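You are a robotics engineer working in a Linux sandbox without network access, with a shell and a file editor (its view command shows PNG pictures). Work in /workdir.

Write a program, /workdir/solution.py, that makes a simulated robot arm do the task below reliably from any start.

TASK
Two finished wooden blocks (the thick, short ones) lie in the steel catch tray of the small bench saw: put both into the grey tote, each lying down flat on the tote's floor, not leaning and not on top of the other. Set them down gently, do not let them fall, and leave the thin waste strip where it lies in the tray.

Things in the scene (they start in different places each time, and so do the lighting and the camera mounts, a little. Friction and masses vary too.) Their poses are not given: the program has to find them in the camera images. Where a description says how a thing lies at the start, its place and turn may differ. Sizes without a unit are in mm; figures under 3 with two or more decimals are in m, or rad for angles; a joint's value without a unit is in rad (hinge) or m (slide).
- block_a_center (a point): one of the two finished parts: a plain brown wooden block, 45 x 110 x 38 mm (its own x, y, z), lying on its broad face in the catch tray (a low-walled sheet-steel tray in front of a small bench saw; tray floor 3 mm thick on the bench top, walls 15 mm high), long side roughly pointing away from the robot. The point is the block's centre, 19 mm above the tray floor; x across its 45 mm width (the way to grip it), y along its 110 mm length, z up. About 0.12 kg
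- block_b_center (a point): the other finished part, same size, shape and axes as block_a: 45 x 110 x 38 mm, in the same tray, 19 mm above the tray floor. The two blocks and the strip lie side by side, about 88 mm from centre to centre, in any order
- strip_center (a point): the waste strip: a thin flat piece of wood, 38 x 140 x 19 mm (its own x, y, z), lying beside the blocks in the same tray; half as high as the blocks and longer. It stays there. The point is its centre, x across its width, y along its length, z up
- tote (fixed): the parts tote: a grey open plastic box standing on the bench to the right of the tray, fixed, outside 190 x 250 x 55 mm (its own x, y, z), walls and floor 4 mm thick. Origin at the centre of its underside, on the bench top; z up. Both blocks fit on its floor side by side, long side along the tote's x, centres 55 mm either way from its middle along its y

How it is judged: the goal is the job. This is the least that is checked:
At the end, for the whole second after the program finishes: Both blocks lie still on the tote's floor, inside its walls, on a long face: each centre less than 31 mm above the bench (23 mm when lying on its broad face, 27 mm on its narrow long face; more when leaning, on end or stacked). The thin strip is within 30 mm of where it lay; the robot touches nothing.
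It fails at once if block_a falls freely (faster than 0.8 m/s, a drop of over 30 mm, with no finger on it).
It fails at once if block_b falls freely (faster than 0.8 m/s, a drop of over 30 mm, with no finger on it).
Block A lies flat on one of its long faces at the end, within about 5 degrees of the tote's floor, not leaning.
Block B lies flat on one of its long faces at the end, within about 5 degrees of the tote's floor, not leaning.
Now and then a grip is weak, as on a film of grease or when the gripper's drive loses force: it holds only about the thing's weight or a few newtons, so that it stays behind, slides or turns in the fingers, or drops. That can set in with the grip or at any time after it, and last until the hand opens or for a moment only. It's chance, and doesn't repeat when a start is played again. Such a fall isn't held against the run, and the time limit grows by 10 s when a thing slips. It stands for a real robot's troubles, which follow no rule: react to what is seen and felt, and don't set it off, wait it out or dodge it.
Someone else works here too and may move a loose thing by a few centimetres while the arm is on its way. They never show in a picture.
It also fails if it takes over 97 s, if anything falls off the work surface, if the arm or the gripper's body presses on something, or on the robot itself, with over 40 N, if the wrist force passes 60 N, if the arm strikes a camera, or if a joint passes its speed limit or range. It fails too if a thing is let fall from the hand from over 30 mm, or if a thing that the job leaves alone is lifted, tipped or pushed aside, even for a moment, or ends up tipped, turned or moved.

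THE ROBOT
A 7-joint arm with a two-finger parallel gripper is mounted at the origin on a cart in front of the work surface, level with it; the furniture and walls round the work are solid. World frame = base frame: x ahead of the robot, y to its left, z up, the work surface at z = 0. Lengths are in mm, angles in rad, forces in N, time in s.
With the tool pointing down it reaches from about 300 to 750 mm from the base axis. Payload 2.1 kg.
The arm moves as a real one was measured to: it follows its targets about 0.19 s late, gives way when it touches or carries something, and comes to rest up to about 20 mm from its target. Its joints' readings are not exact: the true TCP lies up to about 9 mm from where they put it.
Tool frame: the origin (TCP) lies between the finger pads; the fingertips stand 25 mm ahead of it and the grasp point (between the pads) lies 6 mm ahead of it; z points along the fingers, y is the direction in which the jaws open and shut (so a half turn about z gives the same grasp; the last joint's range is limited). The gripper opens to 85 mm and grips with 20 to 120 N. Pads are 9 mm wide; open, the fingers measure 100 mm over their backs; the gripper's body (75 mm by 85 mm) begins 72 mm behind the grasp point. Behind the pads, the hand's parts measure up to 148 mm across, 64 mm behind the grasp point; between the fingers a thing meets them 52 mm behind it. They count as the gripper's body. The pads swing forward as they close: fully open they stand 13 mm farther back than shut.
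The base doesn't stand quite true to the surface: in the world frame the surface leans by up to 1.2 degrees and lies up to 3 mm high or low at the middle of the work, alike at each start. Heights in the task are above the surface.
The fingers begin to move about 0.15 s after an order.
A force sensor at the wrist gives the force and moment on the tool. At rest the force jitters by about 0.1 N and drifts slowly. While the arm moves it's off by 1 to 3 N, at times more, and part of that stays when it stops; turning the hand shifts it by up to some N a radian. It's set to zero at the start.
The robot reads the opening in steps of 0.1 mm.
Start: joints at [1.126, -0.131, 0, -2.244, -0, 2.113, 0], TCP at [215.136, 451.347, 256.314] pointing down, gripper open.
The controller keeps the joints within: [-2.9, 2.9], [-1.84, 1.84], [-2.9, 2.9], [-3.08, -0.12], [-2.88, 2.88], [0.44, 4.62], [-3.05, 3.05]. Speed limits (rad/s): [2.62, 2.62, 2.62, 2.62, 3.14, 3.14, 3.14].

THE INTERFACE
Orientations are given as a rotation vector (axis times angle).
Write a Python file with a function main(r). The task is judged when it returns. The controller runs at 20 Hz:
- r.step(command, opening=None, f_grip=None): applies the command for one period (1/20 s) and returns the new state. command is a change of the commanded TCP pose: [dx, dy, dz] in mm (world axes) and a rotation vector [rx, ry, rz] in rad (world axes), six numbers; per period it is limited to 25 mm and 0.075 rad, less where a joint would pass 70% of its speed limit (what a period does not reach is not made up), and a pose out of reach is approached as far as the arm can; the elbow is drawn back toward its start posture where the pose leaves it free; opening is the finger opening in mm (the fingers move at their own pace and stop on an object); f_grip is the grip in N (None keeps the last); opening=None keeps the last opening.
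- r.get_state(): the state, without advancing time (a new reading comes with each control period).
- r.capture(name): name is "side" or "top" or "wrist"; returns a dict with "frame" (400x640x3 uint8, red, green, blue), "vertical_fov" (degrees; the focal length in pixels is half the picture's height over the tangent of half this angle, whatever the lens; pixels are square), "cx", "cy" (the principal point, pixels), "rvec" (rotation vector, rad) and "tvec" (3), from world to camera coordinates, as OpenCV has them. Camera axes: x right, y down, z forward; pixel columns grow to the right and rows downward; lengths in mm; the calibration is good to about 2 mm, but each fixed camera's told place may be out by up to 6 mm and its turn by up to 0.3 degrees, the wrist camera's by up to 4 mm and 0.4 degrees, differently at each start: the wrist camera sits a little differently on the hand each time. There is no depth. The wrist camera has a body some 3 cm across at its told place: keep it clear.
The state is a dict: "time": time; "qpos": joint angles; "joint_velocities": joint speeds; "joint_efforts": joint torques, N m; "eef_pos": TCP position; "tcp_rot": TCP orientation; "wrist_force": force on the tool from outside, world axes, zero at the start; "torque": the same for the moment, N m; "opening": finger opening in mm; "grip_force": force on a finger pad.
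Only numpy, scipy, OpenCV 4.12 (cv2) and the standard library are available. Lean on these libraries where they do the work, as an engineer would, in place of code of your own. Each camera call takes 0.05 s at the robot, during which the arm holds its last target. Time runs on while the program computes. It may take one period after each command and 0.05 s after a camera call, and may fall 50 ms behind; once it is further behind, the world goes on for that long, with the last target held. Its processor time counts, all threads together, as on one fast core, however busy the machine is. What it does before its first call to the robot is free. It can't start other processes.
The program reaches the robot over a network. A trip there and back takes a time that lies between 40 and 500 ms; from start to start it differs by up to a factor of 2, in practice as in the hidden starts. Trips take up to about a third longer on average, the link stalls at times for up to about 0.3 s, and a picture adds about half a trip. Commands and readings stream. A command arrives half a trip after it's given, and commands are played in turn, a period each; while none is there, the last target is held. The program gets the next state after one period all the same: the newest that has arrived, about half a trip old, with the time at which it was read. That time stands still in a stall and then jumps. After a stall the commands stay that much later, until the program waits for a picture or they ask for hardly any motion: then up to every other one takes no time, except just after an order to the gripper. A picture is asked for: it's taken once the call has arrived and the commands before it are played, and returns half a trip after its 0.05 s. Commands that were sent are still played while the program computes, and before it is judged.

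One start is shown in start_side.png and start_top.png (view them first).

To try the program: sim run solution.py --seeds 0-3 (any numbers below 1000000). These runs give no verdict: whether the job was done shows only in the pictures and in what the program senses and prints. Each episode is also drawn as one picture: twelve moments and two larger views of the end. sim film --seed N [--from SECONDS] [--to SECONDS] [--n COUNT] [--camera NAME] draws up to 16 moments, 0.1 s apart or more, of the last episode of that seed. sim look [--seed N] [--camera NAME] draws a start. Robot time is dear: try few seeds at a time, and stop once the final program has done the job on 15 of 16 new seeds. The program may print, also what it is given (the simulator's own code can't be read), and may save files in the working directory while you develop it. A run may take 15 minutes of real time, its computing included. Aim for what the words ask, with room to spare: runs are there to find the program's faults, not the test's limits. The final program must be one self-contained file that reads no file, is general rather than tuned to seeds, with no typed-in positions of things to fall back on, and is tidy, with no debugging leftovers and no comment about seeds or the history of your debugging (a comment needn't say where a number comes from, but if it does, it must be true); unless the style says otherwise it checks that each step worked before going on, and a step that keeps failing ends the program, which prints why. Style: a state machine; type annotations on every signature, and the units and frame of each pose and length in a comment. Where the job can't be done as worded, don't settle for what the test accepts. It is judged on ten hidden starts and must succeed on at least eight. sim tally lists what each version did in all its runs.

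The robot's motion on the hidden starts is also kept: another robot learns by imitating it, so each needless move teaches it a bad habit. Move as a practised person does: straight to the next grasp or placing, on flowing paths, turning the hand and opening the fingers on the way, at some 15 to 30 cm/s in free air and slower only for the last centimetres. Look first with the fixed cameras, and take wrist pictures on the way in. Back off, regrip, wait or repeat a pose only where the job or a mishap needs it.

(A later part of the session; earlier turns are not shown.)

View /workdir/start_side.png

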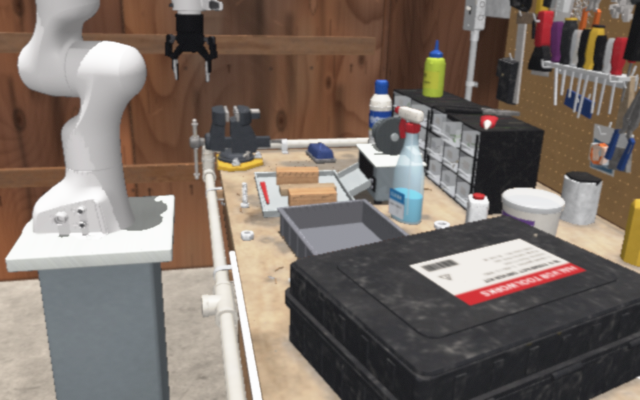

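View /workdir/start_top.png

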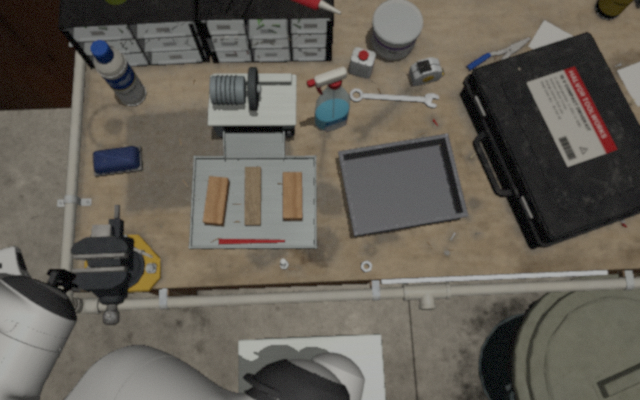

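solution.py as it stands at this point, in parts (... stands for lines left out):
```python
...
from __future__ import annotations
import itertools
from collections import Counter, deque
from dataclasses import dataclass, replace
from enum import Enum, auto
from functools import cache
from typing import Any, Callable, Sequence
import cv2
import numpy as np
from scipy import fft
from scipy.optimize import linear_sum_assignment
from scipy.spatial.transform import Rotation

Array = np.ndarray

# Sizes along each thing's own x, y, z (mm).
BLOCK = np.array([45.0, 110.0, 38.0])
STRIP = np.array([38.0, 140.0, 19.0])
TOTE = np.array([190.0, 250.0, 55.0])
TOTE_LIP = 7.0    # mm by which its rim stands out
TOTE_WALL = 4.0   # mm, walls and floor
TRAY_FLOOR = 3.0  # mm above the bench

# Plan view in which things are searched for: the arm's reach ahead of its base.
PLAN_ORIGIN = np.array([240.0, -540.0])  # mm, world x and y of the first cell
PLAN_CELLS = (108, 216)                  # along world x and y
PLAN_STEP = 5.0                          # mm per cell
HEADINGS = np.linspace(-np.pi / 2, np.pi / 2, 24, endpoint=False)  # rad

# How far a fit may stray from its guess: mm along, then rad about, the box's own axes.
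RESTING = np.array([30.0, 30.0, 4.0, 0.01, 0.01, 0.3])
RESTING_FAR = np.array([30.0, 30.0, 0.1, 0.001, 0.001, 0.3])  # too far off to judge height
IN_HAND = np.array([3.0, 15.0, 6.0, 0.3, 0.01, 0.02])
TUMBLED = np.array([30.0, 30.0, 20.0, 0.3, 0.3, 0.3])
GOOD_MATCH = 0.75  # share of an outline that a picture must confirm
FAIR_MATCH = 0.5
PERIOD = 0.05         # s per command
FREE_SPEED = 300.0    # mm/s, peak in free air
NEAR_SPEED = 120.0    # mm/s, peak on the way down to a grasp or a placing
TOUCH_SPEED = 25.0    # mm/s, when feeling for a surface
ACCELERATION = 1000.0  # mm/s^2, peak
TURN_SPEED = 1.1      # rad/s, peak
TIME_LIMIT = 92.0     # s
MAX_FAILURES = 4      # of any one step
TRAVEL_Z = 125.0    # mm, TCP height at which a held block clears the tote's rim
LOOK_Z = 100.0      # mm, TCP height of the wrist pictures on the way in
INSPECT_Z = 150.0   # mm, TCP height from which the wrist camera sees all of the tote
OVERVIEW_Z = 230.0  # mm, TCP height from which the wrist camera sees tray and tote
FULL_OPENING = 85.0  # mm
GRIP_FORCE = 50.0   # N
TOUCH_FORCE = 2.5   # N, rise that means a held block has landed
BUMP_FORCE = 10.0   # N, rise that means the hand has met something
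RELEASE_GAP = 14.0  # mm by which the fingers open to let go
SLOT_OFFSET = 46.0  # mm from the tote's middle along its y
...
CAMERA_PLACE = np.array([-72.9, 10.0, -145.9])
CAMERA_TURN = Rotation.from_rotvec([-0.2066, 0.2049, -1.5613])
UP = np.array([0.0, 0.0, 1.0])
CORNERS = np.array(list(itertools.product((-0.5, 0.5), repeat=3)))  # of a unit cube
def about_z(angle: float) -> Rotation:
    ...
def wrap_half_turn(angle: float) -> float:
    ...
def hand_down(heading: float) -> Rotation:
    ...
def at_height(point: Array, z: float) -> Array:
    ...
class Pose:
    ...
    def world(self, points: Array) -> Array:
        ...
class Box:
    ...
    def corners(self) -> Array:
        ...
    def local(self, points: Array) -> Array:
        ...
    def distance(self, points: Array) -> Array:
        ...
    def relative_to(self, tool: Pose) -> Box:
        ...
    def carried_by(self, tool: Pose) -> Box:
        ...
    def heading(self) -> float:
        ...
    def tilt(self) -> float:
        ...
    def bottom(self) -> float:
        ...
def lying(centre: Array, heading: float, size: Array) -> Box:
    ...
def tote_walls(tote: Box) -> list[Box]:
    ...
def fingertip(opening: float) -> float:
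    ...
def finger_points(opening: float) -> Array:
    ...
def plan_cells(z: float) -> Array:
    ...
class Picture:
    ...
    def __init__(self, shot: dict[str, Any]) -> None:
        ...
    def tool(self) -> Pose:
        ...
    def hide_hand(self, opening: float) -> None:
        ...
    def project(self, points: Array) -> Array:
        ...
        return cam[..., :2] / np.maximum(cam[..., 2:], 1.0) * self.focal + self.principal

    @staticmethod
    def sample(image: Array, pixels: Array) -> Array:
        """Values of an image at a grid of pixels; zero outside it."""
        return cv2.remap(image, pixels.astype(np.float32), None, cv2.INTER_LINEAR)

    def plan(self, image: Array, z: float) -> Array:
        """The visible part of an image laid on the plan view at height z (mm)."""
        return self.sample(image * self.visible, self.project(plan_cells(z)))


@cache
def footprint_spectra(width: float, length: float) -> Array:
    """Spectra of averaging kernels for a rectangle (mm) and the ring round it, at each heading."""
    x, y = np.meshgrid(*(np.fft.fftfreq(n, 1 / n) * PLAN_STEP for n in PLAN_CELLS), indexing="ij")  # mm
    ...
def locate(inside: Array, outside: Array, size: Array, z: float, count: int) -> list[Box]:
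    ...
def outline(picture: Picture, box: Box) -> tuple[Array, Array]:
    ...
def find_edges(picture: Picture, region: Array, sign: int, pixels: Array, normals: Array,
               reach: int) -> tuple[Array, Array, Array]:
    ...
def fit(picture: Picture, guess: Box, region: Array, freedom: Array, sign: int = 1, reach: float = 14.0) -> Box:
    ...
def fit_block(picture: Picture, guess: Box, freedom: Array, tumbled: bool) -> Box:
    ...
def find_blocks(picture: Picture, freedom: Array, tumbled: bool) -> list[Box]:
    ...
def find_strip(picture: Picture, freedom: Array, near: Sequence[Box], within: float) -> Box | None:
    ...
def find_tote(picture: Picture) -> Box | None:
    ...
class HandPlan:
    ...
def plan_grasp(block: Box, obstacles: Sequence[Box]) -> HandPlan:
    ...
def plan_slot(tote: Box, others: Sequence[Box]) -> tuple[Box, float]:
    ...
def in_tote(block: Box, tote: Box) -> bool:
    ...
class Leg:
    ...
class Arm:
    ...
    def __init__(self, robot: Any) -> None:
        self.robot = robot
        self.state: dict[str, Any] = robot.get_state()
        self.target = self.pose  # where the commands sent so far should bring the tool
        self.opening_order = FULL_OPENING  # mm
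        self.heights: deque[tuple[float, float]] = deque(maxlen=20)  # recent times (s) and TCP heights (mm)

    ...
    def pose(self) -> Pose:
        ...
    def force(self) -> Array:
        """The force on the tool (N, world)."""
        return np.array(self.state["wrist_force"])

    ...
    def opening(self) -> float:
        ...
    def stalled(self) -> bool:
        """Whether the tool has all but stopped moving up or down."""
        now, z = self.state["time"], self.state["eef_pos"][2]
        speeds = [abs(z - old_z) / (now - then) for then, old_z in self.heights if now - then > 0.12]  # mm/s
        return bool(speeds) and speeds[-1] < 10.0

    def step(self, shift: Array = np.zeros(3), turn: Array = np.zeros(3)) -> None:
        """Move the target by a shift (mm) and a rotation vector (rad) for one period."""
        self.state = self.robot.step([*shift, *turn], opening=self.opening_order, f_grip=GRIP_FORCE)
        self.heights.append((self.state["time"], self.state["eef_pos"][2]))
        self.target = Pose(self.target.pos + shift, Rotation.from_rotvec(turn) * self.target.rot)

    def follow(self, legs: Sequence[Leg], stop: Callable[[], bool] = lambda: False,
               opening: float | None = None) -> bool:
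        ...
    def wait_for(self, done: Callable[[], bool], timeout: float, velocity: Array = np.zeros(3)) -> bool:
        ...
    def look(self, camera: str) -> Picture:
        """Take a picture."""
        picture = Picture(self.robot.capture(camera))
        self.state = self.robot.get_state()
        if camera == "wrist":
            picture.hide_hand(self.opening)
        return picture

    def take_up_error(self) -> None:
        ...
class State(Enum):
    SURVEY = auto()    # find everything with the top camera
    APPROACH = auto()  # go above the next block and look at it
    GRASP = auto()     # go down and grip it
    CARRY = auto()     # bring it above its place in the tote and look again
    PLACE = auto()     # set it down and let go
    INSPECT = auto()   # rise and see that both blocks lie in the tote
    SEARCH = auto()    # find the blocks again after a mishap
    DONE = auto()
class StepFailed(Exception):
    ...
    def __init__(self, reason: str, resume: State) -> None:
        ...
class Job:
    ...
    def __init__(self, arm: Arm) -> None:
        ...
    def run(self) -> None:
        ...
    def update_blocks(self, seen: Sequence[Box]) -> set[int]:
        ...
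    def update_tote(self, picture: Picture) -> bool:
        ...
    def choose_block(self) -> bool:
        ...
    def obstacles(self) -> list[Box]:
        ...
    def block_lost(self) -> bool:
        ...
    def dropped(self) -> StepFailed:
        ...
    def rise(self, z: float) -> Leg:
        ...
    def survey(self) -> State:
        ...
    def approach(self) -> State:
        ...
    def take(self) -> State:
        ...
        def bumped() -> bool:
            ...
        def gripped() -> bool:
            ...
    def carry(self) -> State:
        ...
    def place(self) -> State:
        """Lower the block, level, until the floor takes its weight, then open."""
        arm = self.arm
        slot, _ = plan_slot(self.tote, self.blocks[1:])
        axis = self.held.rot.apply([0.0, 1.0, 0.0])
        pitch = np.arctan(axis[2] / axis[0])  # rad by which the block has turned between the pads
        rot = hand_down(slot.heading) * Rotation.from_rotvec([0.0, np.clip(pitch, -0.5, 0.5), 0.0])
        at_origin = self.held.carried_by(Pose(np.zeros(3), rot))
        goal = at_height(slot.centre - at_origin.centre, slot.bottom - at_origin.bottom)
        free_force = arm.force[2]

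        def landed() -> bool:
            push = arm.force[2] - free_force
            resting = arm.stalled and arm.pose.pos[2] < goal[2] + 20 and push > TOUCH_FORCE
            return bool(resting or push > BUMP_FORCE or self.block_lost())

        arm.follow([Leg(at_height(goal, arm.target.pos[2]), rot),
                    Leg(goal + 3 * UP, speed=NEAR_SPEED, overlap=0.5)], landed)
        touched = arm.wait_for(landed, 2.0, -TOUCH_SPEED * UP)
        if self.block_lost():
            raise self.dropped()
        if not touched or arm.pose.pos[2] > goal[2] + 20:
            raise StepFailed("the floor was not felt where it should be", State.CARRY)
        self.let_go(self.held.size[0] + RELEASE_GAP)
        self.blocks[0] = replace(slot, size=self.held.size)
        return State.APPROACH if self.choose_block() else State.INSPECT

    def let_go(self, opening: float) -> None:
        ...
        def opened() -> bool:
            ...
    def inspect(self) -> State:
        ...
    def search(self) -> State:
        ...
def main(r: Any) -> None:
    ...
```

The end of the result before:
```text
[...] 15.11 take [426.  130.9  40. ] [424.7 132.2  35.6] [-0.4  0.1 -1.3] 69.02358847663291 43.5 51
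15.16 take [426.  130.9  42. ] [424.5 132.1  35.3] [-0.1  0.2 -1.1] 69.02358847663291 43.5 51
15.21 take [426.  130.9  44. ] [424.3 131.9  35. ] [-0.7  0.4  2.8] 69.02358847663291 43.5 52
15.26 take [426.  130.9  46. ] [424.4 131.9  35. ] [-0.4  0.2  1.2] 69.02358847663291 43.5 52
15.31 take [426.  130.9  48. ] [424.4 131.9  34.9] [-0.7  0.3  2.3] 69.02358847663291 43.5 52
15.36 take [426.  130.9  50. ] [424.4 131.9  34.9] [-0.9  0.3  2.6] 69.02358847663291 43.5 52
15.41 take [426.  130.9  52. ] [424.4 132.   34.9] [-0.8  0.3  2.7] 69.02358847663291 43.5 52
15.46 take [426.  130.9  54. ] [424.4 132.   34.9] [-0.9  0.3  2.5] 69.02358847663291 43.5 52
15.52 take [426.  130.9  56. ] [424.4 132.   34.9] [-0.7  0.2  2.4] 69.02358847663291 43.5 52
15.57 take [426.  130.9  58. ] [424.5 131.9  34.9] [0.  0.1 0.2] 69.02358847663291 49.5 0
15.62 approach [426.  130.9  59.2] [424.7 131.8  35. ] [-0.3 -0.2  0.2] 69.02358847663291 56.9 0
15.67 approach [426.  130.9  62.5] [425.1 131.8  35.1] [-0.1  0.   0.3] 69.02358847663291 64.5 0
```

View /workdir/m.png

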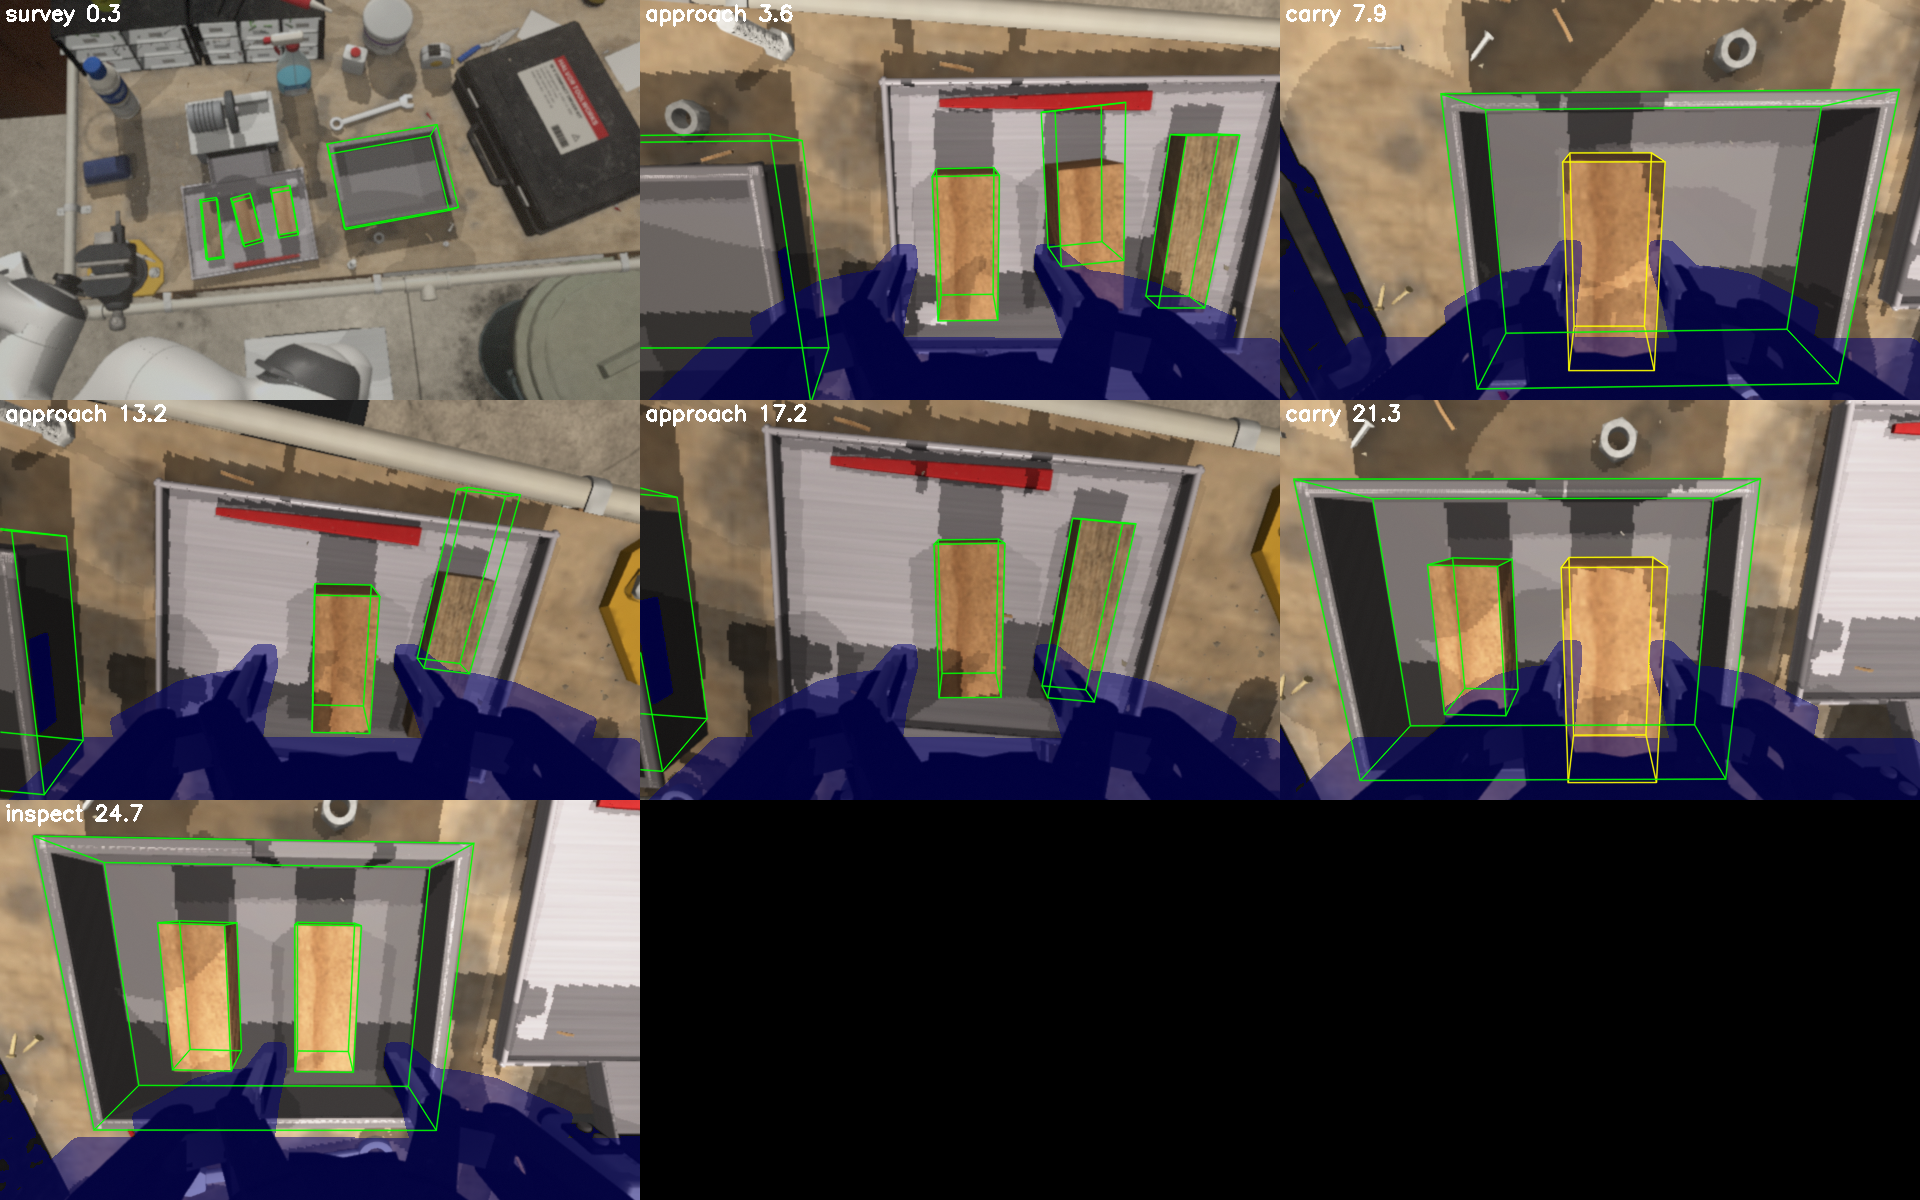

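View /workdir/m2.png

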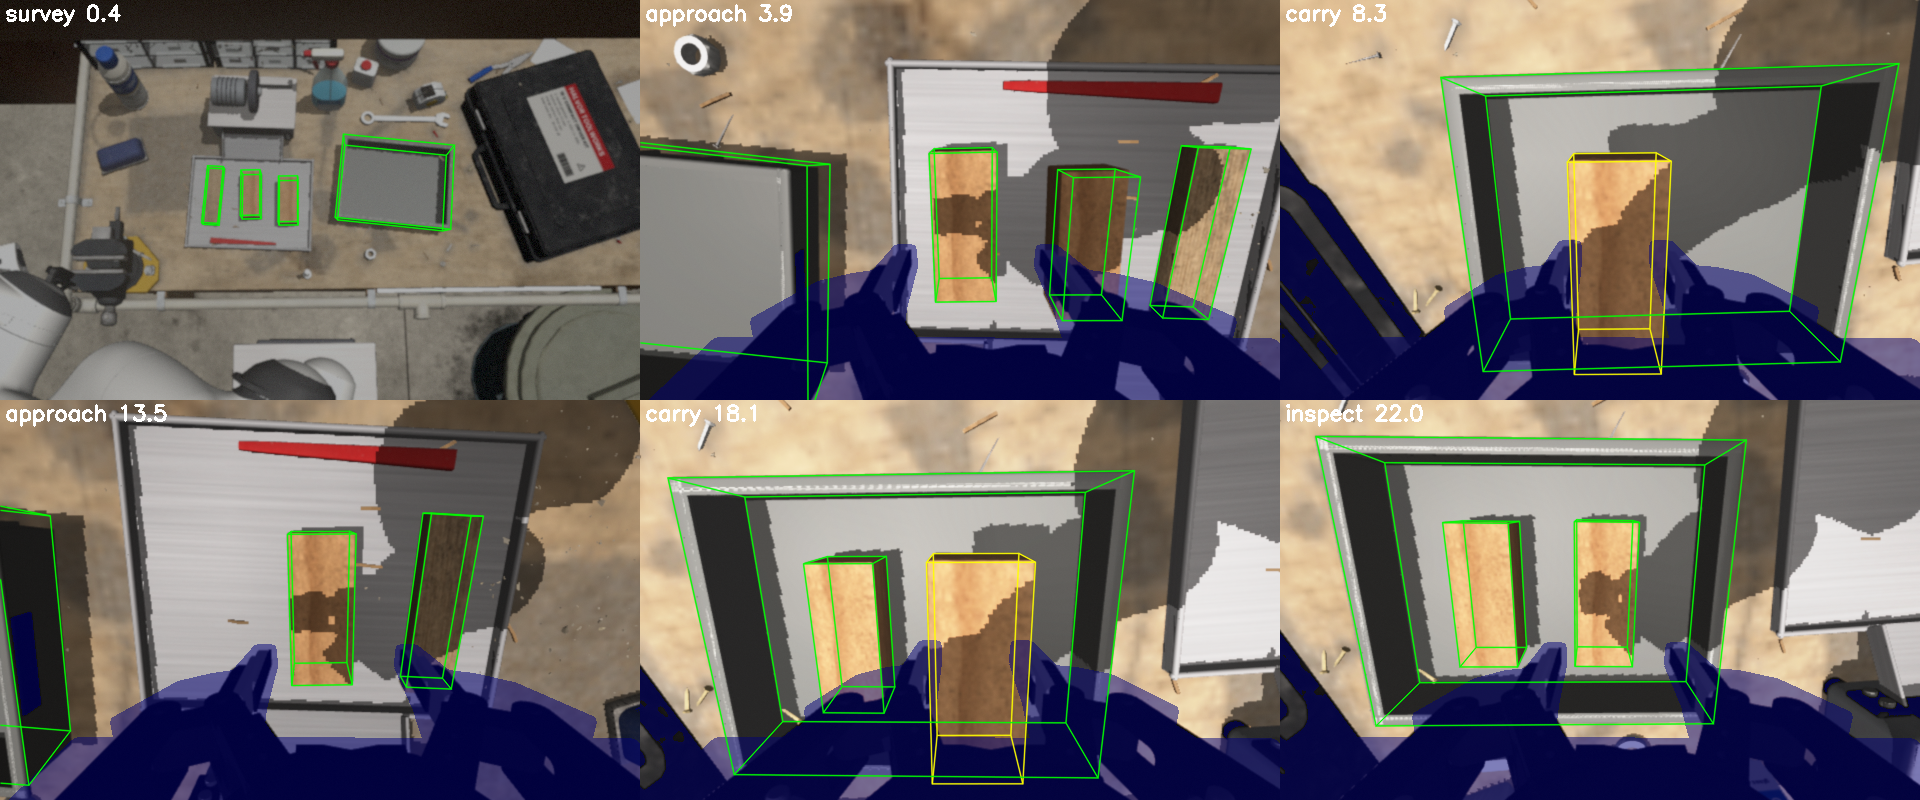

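```bash
cd /workdir; python3 - <<'E'
s=open('solution.py').read()
def rep(a,b):
    global s
    assert a in s,a
    s=s.replace(a,b)
rep('''        self.heights: deque[tuple[float, float]] = deque(maxlen=20)  # recent times (s) and TCP heights (mm)
''','''        self.recent = deque([self.state], maxlen=12)  # distinct readings, oldest first
''')
rep('''        """The force on the tool (N, world)."""
        return np.array(self.state["wrist_force"])''','''        """The force on the tool (N, world), without single-reading spikes."""
        return np.median([state["wrist_force"] for state in list(self.recent)[-3:]], axis=0)''')
rep('''        speeds = [abs(z - old_z) / (now - then) for then, old_z in self.heights if now - then > 0.12]  # mm/s
''','''        speeds = [abs(z - old["eef_pos"][2]) / (now - old["time"])  # mm/s
                  for old in self.recent if now - old["time"] > 0.12]
''')
rep('''        self.heights.append((self.state["time"], self.state["eef_pos"][2]))
''','''        if self.state["time"] > self.recent[-1]["time"]:
            self.recent.append(self.state)
''')
rep('''        self.state = self.robot.get_state()
        if camera''','''        self.state = self.robot.get_state()
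        self.recent.extend([self.state] * 2)
        if camera''')
rep('  # distinct readings, oldest first','  # readings, oldest first')
rep('Leg(goal + 3 * UP,','Leg(goal + 11 * UP,')
rep('arm.wait_for(landed, 2.0,','arm.wait_for(landed, 2.4,')
rep('TOTE_LIP = 7.0','TOTE_LIP = 6.0')
rep('''    def plan(self, image: Array, z: float) -> Array:
        """The visible part of an image laid on the plan view at height z (mm)."""
        return self.sample(image * self.visible, self.project(plan_cells(z)))
''','''    def plan(self, image: Array, z: float) -> Array:
        """An image laid on the plan view at height z (mm); what is hidden counts as doubtful."""
        return self.sample((image - UNSEEN) * self.visible, self.project(plan_cells(z))) + UNSEEN
''')
rep('HEADINGS =','UNSEEN = 0.3                             # value of a hidden cell, between no (0) and yes (1)\nHEADINGS =')
open('solution.py','w').write(s)
E
cat > drop.py <<'E'
_d={'n':None,'done':False}
def hook(s,c,o):
    j=s.job
    if s.name=='carry' and not _d['done']:
        if 'y' not in _d:
            rng=np.random.default_rng(int(abs(s.caps[0][1]['tvec'][0])*1000))
            _d['y']=j.tote.centre[1]+rng.uniform(110,270);print('drop at y',_d['y'])
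        if j.arm.target.pos[1]<_d['y'] and j.arm.target.pos[2]>110: _d['n']=4;_d['done']=True
    if _d['n']:
        _d['n']-=1;return c,55.
    return c,o
E
python3 mk.py drop.py; sim run dbg.py --seeds 30-35 | grep -v drawn
```

```text
seed 30: ran (22.96 s, 0.42 s of it while the program computed)
  peaks (forces smoothed over 0.04 s; joint_speed as a share of its limit): {'wrist_N': 15.11, 'joint_speed': 0.26}
  printed:
      0.4 survey   tcp[214.8 450.6 253.9] F[-0.  -0.1  0.1] o85.4 g0 [422.9  -4.8  22. ] h0.06 t0.00 m1.00 w45 | [425.9  81.   22. ] h0.10 t0.00 m1.00 w45 tote [ 477.2 -272.3   27.5] h1.46 t0.00 m0.96 w190
      4.1 approach tcp[417.9  -5.9  96.7] F[ 0.1 -0.  -0.6] o69.0 g0 [437.8  -5.   19. ] h0.08 t0.00 m1.00 w45 | [438.9  82.5  16.4] h0.12 t0.00 m1.00 w45 cl12 op69
      5.9 take     tcp[437.6  -3.7  35.7] F[ 0.2 -0.  -0. ] o43.5 g52 err[-0.2  1.3  3.7]
    drop at y -138.68850891841913
      8.0 carry    tcp[ 463.3 -245.3  131.1] F[-0.6 -0.2 -0.3] o29.1 g0  tote [ 477.2 -272.3   27.5] h1.46 t0.00 m0.96 w190 held [-0.1  0.  16.7] h-0.00 t0.01 m0.00 w45
    8.0 s, CARRY: the block slipped out of the fingers
     10.1 search   tcp[463.2 -78.3 230.6] F[-0.   0.1  0.3] o85.0 g0 [435.1  78.4  17.7] h0.12 t0.00 m0.94 w45 | [ 474.6 -236.3   24. ] h0.05 t0.00 m1.00 w38
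     12.0 approach tcp[435.   80.1  99.8] F[0.1 0.2 0. ] o69.0 g0 [440.4  81.8  19.7] h0.11 t0.00 m1.00 w45 | [ 474.6 -236.3   24. ] h0.05 t0.00 m1.00 w38 cl12 op69
     13.8 take     tcp[440.3  81.5  37.1] F[ 0.4  0.3 -0.1] o43.4 g51 err[-0.1 -0.3  4.4]
     17.1 carry    tcp[ 484.4 -319.    99.8] F[ 0.3 -0.3 -2.8] o43.4 g51  tote [ 487.6 -278.9   25.7] h1.47 t0.01 m1.00 w190 held [ 0.5  0.3 14. ] h-0.01 t0.00 m1.00 w45
     19.9 place    tcp[ 487.5 -324.4   36.3] F[-0.1 -0.3  2.9] o51.8 g0 Fmax 14.5
     21.4 inspect  tcp[ 496.7 -327.5  153.2] F[0.3 0.  0.5] o59.1 g0 [ 486.3 -326.6   26.6] h-0.11 t0.00 m0.99 w45 | [ 466.3 -235.2   27.7] h0.07 t0.00 m1.00 w38
    Both blocks lie flat in the tote.
    d/r_-4.34_18926.pkl
seed 31: ran (23.54 s, 0.2 s of it while the program computed)
  peaks (forces smoothed over 0.04 s; joint_speed as a share of its limit): {'wrist_N': 12.41, 'joint_speed': 0.25}
  printed:
      0.5 survey   tcp[214.8 450.7 253.9] F[0.1 0.  0. ] o85.4 g0 [468.2  51.2  22. ] h-0.24 t0.00 m1.00 w45 | [507.9 223.7  22. ] h-0.02 t0.00 m1.00 w45 tote [ 436.6 -211.6   27.5] h1.47 t0.00 m0.99 w190
      3.9 approach tcp[464.   49.   96.2] F[ 0.3 -0.1 -0.1] o69.0 g0 [467.3  50.4  23.2] h-0.24 t0.00 m1.00 w45 | [504.4 226.5  25.3] h-0.02 t0.00 m1.00 w45 cl12 op69
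      5.5 take     tcp[466.5  51.4  39.4] F[ 0.2 -0.4  0.3] o43.3 g52 err[-0.8  1.   3.2]
    drop at y -94.85577787135878
      8.3 carry    tcp[ 428.  -252.1  103.6] F[-0.4 -0.1 -0.1] o0.0 g0  tote [ 436.6 -211.6   27.5] h1.47 t0.00 m0.99 w190 held [ 1.   0.  16.2] h-0.00 t0.00 m0.00 w45
    8.3 s, CARRY: the block slipped out of the fingers
     10.4 search   tcp[477.8 -12.9 224.8] F[ 0.2 -0.7 -0.3] o85.0 g0 [503.8 225.1  21. ] h-0.02 t0.00 m1.00 w45 | [ 448.4 -164.5   27.1] h-0.86 t0.00 m1.00 w38
     12.5 approach tcp[504.  220.7  94.8] F[-0.1 -0.5 -0.8] o69.0 g0 [506.5 223.4  25.2] h-0.03 t0.00 m1.00 w45 | [ 448.4 -164.5   27.1] h-0.86 t0.00 m1.00 w38 cl12 op69
     14.2 take     tcp[509.7 223.6  43.3] F[-0.2 -0.1  0.4] o43.2 g53 err[3.1 0.2 5.1]
     17.8 carry    tcp[ 433.  -257.5  102.6] F[-0.1 -0.4 -1.2] o43.2 g53  tote [ 432.5 -216.3   28.7] h1.49 t0.02 m1.00 w190 held [-4.1 -2.4 16.7] h-0.00 t0.00 m0.96 w45
     20.5 place    tcp[ 436.2 -265.5   40.4] F[-2.8  0.7 11.7] o49.2 g0 Fmax 12.5
     22.0 inspect  tcp[ 446.3 -268.2  152.5] F[-0.3 -0.7  0.4] o59.1 g0 [ 432.  -264.    25.8] h-0.10 t0.00 m0.98 w45 | [ 442.5 -162.2   26.6] h-0.85 t0.00 m1.00 w38
    Both blocks lie flat in the tote.
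    d/r_23.43_18921.pkl
seed 32: ran (25.6 s, 0.3 s of it while the program computed)
  peaks (forces smoothed over 0.04 s; joint_speed as a share of its limit): {'wrist_N': 34.73, 'joint_speed': 0.24}
  printed:
      0.4 survey   tcp[214.8 450.6 253.9] F[ 0.1 -0.1  0.1] o85.4 g0 [505.2  81.2  22. ] h0.06 t0.00 m1.00 w45 | [504.3 260.3  22. ] h0.08 t0.00 m1.00 w45 tote [ 507.8 -200.4   27.5] h-1.52 t0.00 m1.00 w190
      3.9 approach tcp[500.6  77.8  96.4] F[ 0.1  0.4 -0.7] o69.0 g0 [510.5  67.6  24.5] h0.06 t0.00 m1.00 w45 | [506.7 249.2  24. ] h0.09 t0.00 m0.98 w45 cl12 op69
      5.6 take     tcp[510.2  69.7  40.6] F[-0.2  0.3 -0. ] o43.3 g52 err[-0.3  2.1  3.1]
    drop at y -20.687237380803992
      7.6 carry    tcp[ 512.1 -123.9  128.1] F[ 0.1  0.  -0.6] o29.1 g0  tote [ 507.8 -200.4   27.5] h-1.52 t0.00 m1.00 w190 held [ 0.   0.  16.1] h-0.00 t0.00 m0.00 w45
    7.6 s, CARRY: the block slipped out of the fingers
     10.1 search   tcp[516.9  69.7 227.3] F[-0.3  0.4  0. ] o85.0 g0 [529.5 -65.9  25.9] h0.07 t0.00 m1.00 w45 | [508.  247.6  20.1] h0.09 t0.00 m0.99 w45
     11.8 approach tcp[529.7 -64.1  99.5] F[-0.1  0.  -0.4] o69.0 g0 [527.  -63.7  21. ] h0.07 t0.00 m1.00 w45 | [508.  247.6  20.1] h0.09 t0.00 m0.99 w45 cl2 op62
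     13.9 take     tcp[529.3 -57.6  81.2] F[-0.3  0.1  0.2] o62.0 g0 err[ 2.7  0.  33.2]
    13.9 s, GRASP: the fingers missed the block or met something
     15.3 approach tcp[528.  -60.6 106. ] F[ 0.2  0.3 -0.3] o69.0 g0 [526.5 -63.7  22.2] h0.07 t0.00 m1.00 w45 | [508.  247.6  20.1] h0.09 t0.00 m0.99 w45 cl2 op55
     17.3 take     tcp[527.9 -61.4  81.2] F[-3.4  0.9 10.4] o54.8 g7 err[ 1.6 -0.6 31.9]
    17.3 s, GRASP: the fingers missed the block or met something
     18.7 approach tcp[526.9 -62.4 100.8] F[ 0.3 -0.  -0.4] o69.0 g0 [526.3 -63.5  22.2] h0.07 t0.00 m1.00 w45 | [508.  247.6  20.1] h0.09 t0.00 m0.99 w45 cl2 op55
     20.4 take     tcp[527.2 -63.   80.8] F[-3.7  2.4 13.4] o54.9 g8 err[ 1.  -2.4 31.7]
    20.4 s, GRASP: the fingers missed the block or met something
     22.0 approach tcp[526.1 -63.4  98.5] F[-0.6  0.  -0.1] o69.0 g0 [526.3 -63.4  22.2] h0.07 t0.00 m1.00 w45 | [508.  247.6  20.1] h0.09 t0.00 m0.99 w45 cl2 op55
     23.9 take     tcp[524.4 -65.9  68.5] F[-0.4  0.6 -1. ] o54.9 g0 err[-1.7 -5.4 19.3]
    23.9 s, GRASP: the fingers missed the block or met something
    Stopped: GRASP keeps failing.
    d/r_27.92_18931.pkl
seed 33: ran (33.71 s, 0.38 s of it while the program computed)
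  peaks (forces smoothed over 0.04 s; joint_speed as a share of its limit): {'wrist_N': 55.71, 'joint_speed': 0.31}
  printed:
      0.4 survey   tcp[214.8 450.7 253.9] F[ 0.1  0.  -0.1] o85.4 g0 [454.8 101.5  22. ] h-0.30 t0.00 m1.00 w45 | [474.3 188.8  22. ] h-0.13 t0.00 m1.00 w45 tote [ 407.7 -290.7   27.5] h-1.56 t0.00 m0.97 w190
      3.6 approach tcp[450.9  97.9  96.5] F[ 0.2 -0.1 -0.7] o69.0 g0 [458.   99.5  22.5] h-0.29 t0.00 m1.00 w45 | [476.7 189.4  18.5] h-0.11 t0.00 m1.00 w45 cl12 op69
      5.4 take     tcp[457.  101.1  38. ] F[ 0.1  0.1 -0.3] o43.4 g53 err[-0.9  1.6  2.5]
    drop at y -86.33432161340971
      7.7 carry    tcp[ 425.  -194.2  129.1] F[ 0.2 -0.   0.3] o25.3 g0  tote [ 407.7 -290.7   27.5] h-1.56 t0.00 m0.97 w190 held [ 1.4  0.  15.5] h-0.00 t0.00 m0.00 w45
    7.7 s, CARRY: the block slipped out of the fingers
     10.2 search   tcp[458.5  -1.7 227.1] F[ 0.   0.1 -0.3] o85.0 g0 [458.2 -77.2  21.2] h-0.16 t0.00 m1.00 w45 | [475.1 185.5  19.1] h-0.10 t0.00 m1.00 w45
     11.9 approach tcp[457.5 -73.6  99.3] F[ 0.  -0.3 -0.8] o69.0 g0 [456.4 -75.2  19.9] h-0.15 t0.00 m1.00 w45 | [472.2 186.4  21.7] h-0.10 t0.00 m0.91 w45 cl12 op69
     13.7 take     tcp[457.3 -70.8  38.5] F[ 0.2 -0.   0.2] o45.0 g51 err[0.9 4.3 5.6]
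     16.4 carry    tcp[ 411.5 -341.7  105.3] F[-0.3 -0.1 -2.2] o43.5 g51  tote [ 407.7 -298.9   25.9] h-1.55 t0.01 m0.98 w190 held [ 0.8  0.2 19.7] h0.02 t0.02 m1.00 w45
     18.9 place    tcp[ 413.1 -343.9   43.1] F[-2.7  0.9 10.6] o47.1 g0 Fmax 12.7
     22.4 approach tcp[473.1 181.5  99.1] F[ 0.2 -0.2 -0.3] o69.0 g0 [477.2 186.4  23.3] h-0.12 t0.00 m1.00 w45 | [ 408.8 -344.9   21.4] h0.03 t0.00 m0.00 w45 cl12 op69
     24.1 take     tcp[480.7 186.2  38.4] F[-0.2 -0.2 -0.3] o43.4 g52 err[ 3.4 -0.2  2. ]
     27.5 carry    tcp[ 406.6 -247.4   98.1] F[-0.2  0.  -1.2] o43.4 g52  tote [ 410.3 -298.5   28. ] h-1.55 t0.01 m1.00 w190 held [-3.5  0.4 12.7] h0.00 t0.01 m1.00 w45
     30.6 place    tcp[ 418.4 -254.4   34.6] F[-1.1  0.1  9.5] o50.6 g0 Fmax 21.0
     32.2 inspect  tcp[ 426.1 -255.4  151.1] F[-0.3 -0.2  1. ] o59.1 g0 [ 414.8 -257.5   25.5] h0.01 t0.00 m0.99 w45 | [ 415.8 -347.4   23.4] h-0.01 t0.01 m0.98 w45
    Both blocks lie flat in the tote.
    d/r_-24.67_18964.pkl
seed 34: ran (23.9 s, 0.07 s of it while the program computed)
  peaks (forces smoothed over 0.04 s; joint_speed as a share of its limit): {'wrist_N': 8.94, 'joint_speed': 0.35}
  printed:
      0.3 survey   tcp[214.8 450.7 253.9] F[-0.  -0.  -0.1] o85.4 g0 [467.7  97.   22. ] h0.07 t0.00 m1.00 w45 | [456.4 277.8  22. ] h0.17 t0.00 m1.00 w45 tote [ 499.2 -209.3   27.5] h-1.45 t0.00 m1.00 w190
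      3.4 approach tcp[463.7  93.9  96.3] F[ 0.3  0.  -0.6] o69.0 g0 [480.5 100.3  23.7] h0.10 t0.00 m1.00 w45 | [465.7 286.2  21.9] h0.18 t0.00 m0.95 w45 cl12 op69
      5.2 take     tcp[479.9 101.8  40.8] F[0.2 0.2 0.1] o43.3 g52 err[-0.6  1.5  4.1]
    drop at y 45.960453170443714
      7.2 carry    tcp[495.2 -55.5 127.6] F[ 1.  -0.6 -1.3] o26.6 g0  tote [ 499.2 -209.3   27.5] h-1.45 t0.00 m1.00 w190 held [ 0.3  0.  17. ] h-0.00 t0.01 m0.00 w45
    7.2 s, CARRY: the block slipped out of the fingers
      9.8 search   tcp[487.2 120.9 227.4] F[ 0.5 -0.3 -0.1] o85.0 g0 [510.6 -47.9  24.5] h0.40 t0.00 m1.00 w45 | [467.6 281.6  20.4] h0.19 t0.00 m1.00 w45
     11.6 approach tcp[510.6 -47.1 100.7] F[-0.   0.1 -0.5] o69.0 g0 [506.7 -46.1  22.7] h0.42 t0.00 m0.93 w45 | [467.6 281.6  20.4] h0.19 t0.00 m1.00 w45 cl-1 op55
    11.6 s, APPROACH: no room for the fingers
     13.4 search   tcp[493.6 123.  227.2] F[-0.3  0.4  0.6] o85.0 g0 [510.5 -47.7  24.5] h0.40 t0.00 m1.00 w45 | [467.2 281.6  21. ] h0.19 t0.00 m1.00 w45
     15.2 approach tcp[509.8 -48.3  98.5] F[ 0.1  0.2 -0.5] o69.0 g0 [506.7 -45.9  22.7] h0.41 t0.00 m0.93 w45 | [467.2 281.6  21. ] h0.19 t0.00 m1.00 w45 cl-1 op55
    15.2 s, APPROACH: no room for the fingers
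     17.0 search   tcp[493.9 124.5 229.8] F[ 0.2 -0.  -0.1] o85.0 g0 [510.6 -47.8  24.6] h0.40 t0.00 m1.00 w45 | [467.3 281.4  21. ] h0.19 t0.00 m1.00 w45
     18.9 approach tcp[510.6 -47.7 100.4] F[-0.1 -0.1 -1.1] o69.0 g0 [506.7 -45.9  22.8] h0.42 t0.00 m0.93 w45 | [467.3 281.4  21. ] h0.19 t0.00 m1.00 w45 cl-1 op55
    18.9 s, APPROACH: no room for the fingers
     20.7 search   tcp[493.9 124.8 229.5] F[-0.   0.6  0.2] o85.0 g0 [510.5 -47.7  24.7] h0.40 t0.00 m1.00 w45 | [467.2 281.5  21.1] h0.19 t0.00 m1.00 w45
     22.4 approach tcp[510.5 -47.7 100.7] F[ 0.1 -0.1 -0.5] o69.0 g0 [506.7 -45.9  22.8] h0.42 t0.00 m0.93 w45 | [467.2 281.5  21.1] h0.19 t0.00 m1.00 w45 cl-1 op55
    22.4 s, APPROACH: no room for the fingers
    Stopped: APPROACH keeps failing.
    d/r_5.66_18985.pkl
seed 35: ran (22.68 s, 0.32 s of it while the program computed)
  peaks (forces smoothed over 0.04 s; joint_speed as a share of its limit): {'wrist_N': 9.72, 'joint_speed': 0.24}
  printed:
      0.3 survey   tcp[214.8 450.6 253.9] F[0.1 0.  0.1] o85.4 g0 [517.3 108.3  22. ] h0.16 t0.00 m1.00 w45 | [507.9 196.7  22. ] h0.18 t0.00 m1.00 w45 tote [ 486.  -254.6   27.5] h-1.45 t0.00 m1.00 w190
      3.5 approach tcp[510.3 104.6  95.2] F[-0.3  0.1 -0.3] o69.0 g0 [525.9 107.2  21.6] h0.17 t0.00 m1.00 w45 | [514.9 196.6  18.1] h0.21 t0.00 m0.98 w45 cl12 op69
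      5.2 take     tcp[528.1 109.   39.5] F[-0.1  0.2  0.2] o43.4 g52 err[2.2 1.9 4.9]
    drop at y -129.8877786238982
      7.7 carry    tcp[ 498.3 -234.4  132.9] F[-0.5 -1.  -0.4] o24.1 g0  tote [ 486.  -254.6   27.5] h-1.45 t0.00 m1.00 w190 held [-2.6  0.  17.9] h-0.00 t0.01 m0.00 w45
    7.7 s, CARRY: the block slipped out of the fingers
      9.8 search   tcp[518.9 -11.7 230.5] F[-0.2 -0.1 -0.2] o85.0 g0 [513.3 192.7  15.4] h0.21 t0.00 m1.00 w45 | [ 502.8 -201.3   24.4] h-0.67 t0.00 m0.94 w38
     11.8 approach tcp[511.8 195.9  99.4] F[-0.8 -0.  -0.8] o69.0 g0 [517.2 194.9  21.9] h0.20 t0.00 m1.00 w45 | [ 502.8 -201.3   24.4] h-0.67 t0.00 m0.94 w38 cl12 op69
     13.5 take     tcp[521.2 195.   41.1] F[-0.   0.1 -0.2] o43.3 g52 err[4.  0.2 6.2]
     17.2 carry    tcp[ 507.1 -304.4  102.8] F[-0.5 -0.1 -2.1] o43.3 g52  tote [ 492.3 -261.6   25.2] h-1.43 t0.01 m1.00 w190 held [-4.3 -0.3 17.1] h0.01 t0.01 m1.00 w45
     19.8 place    tcp[ 508.7 -307.6   38.7] F[-2.4  0.6  9.3] o51.7 g0 Fmax 9.7
     21.2 inspect  tcp[ 517.4 -310.1  154. ] F[-0.4  0.1  0.7] o59.1 g0 [ 503.8 -310.2   24.3] h0.12 t0.00 m0.97 w45 | [ 492.  -198.6   27.4] h-0.66 t0.04 m0.80 w45
    Both blocks lie flat in the tote.
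    d/r_7.82_18985.pkl
6 run
```

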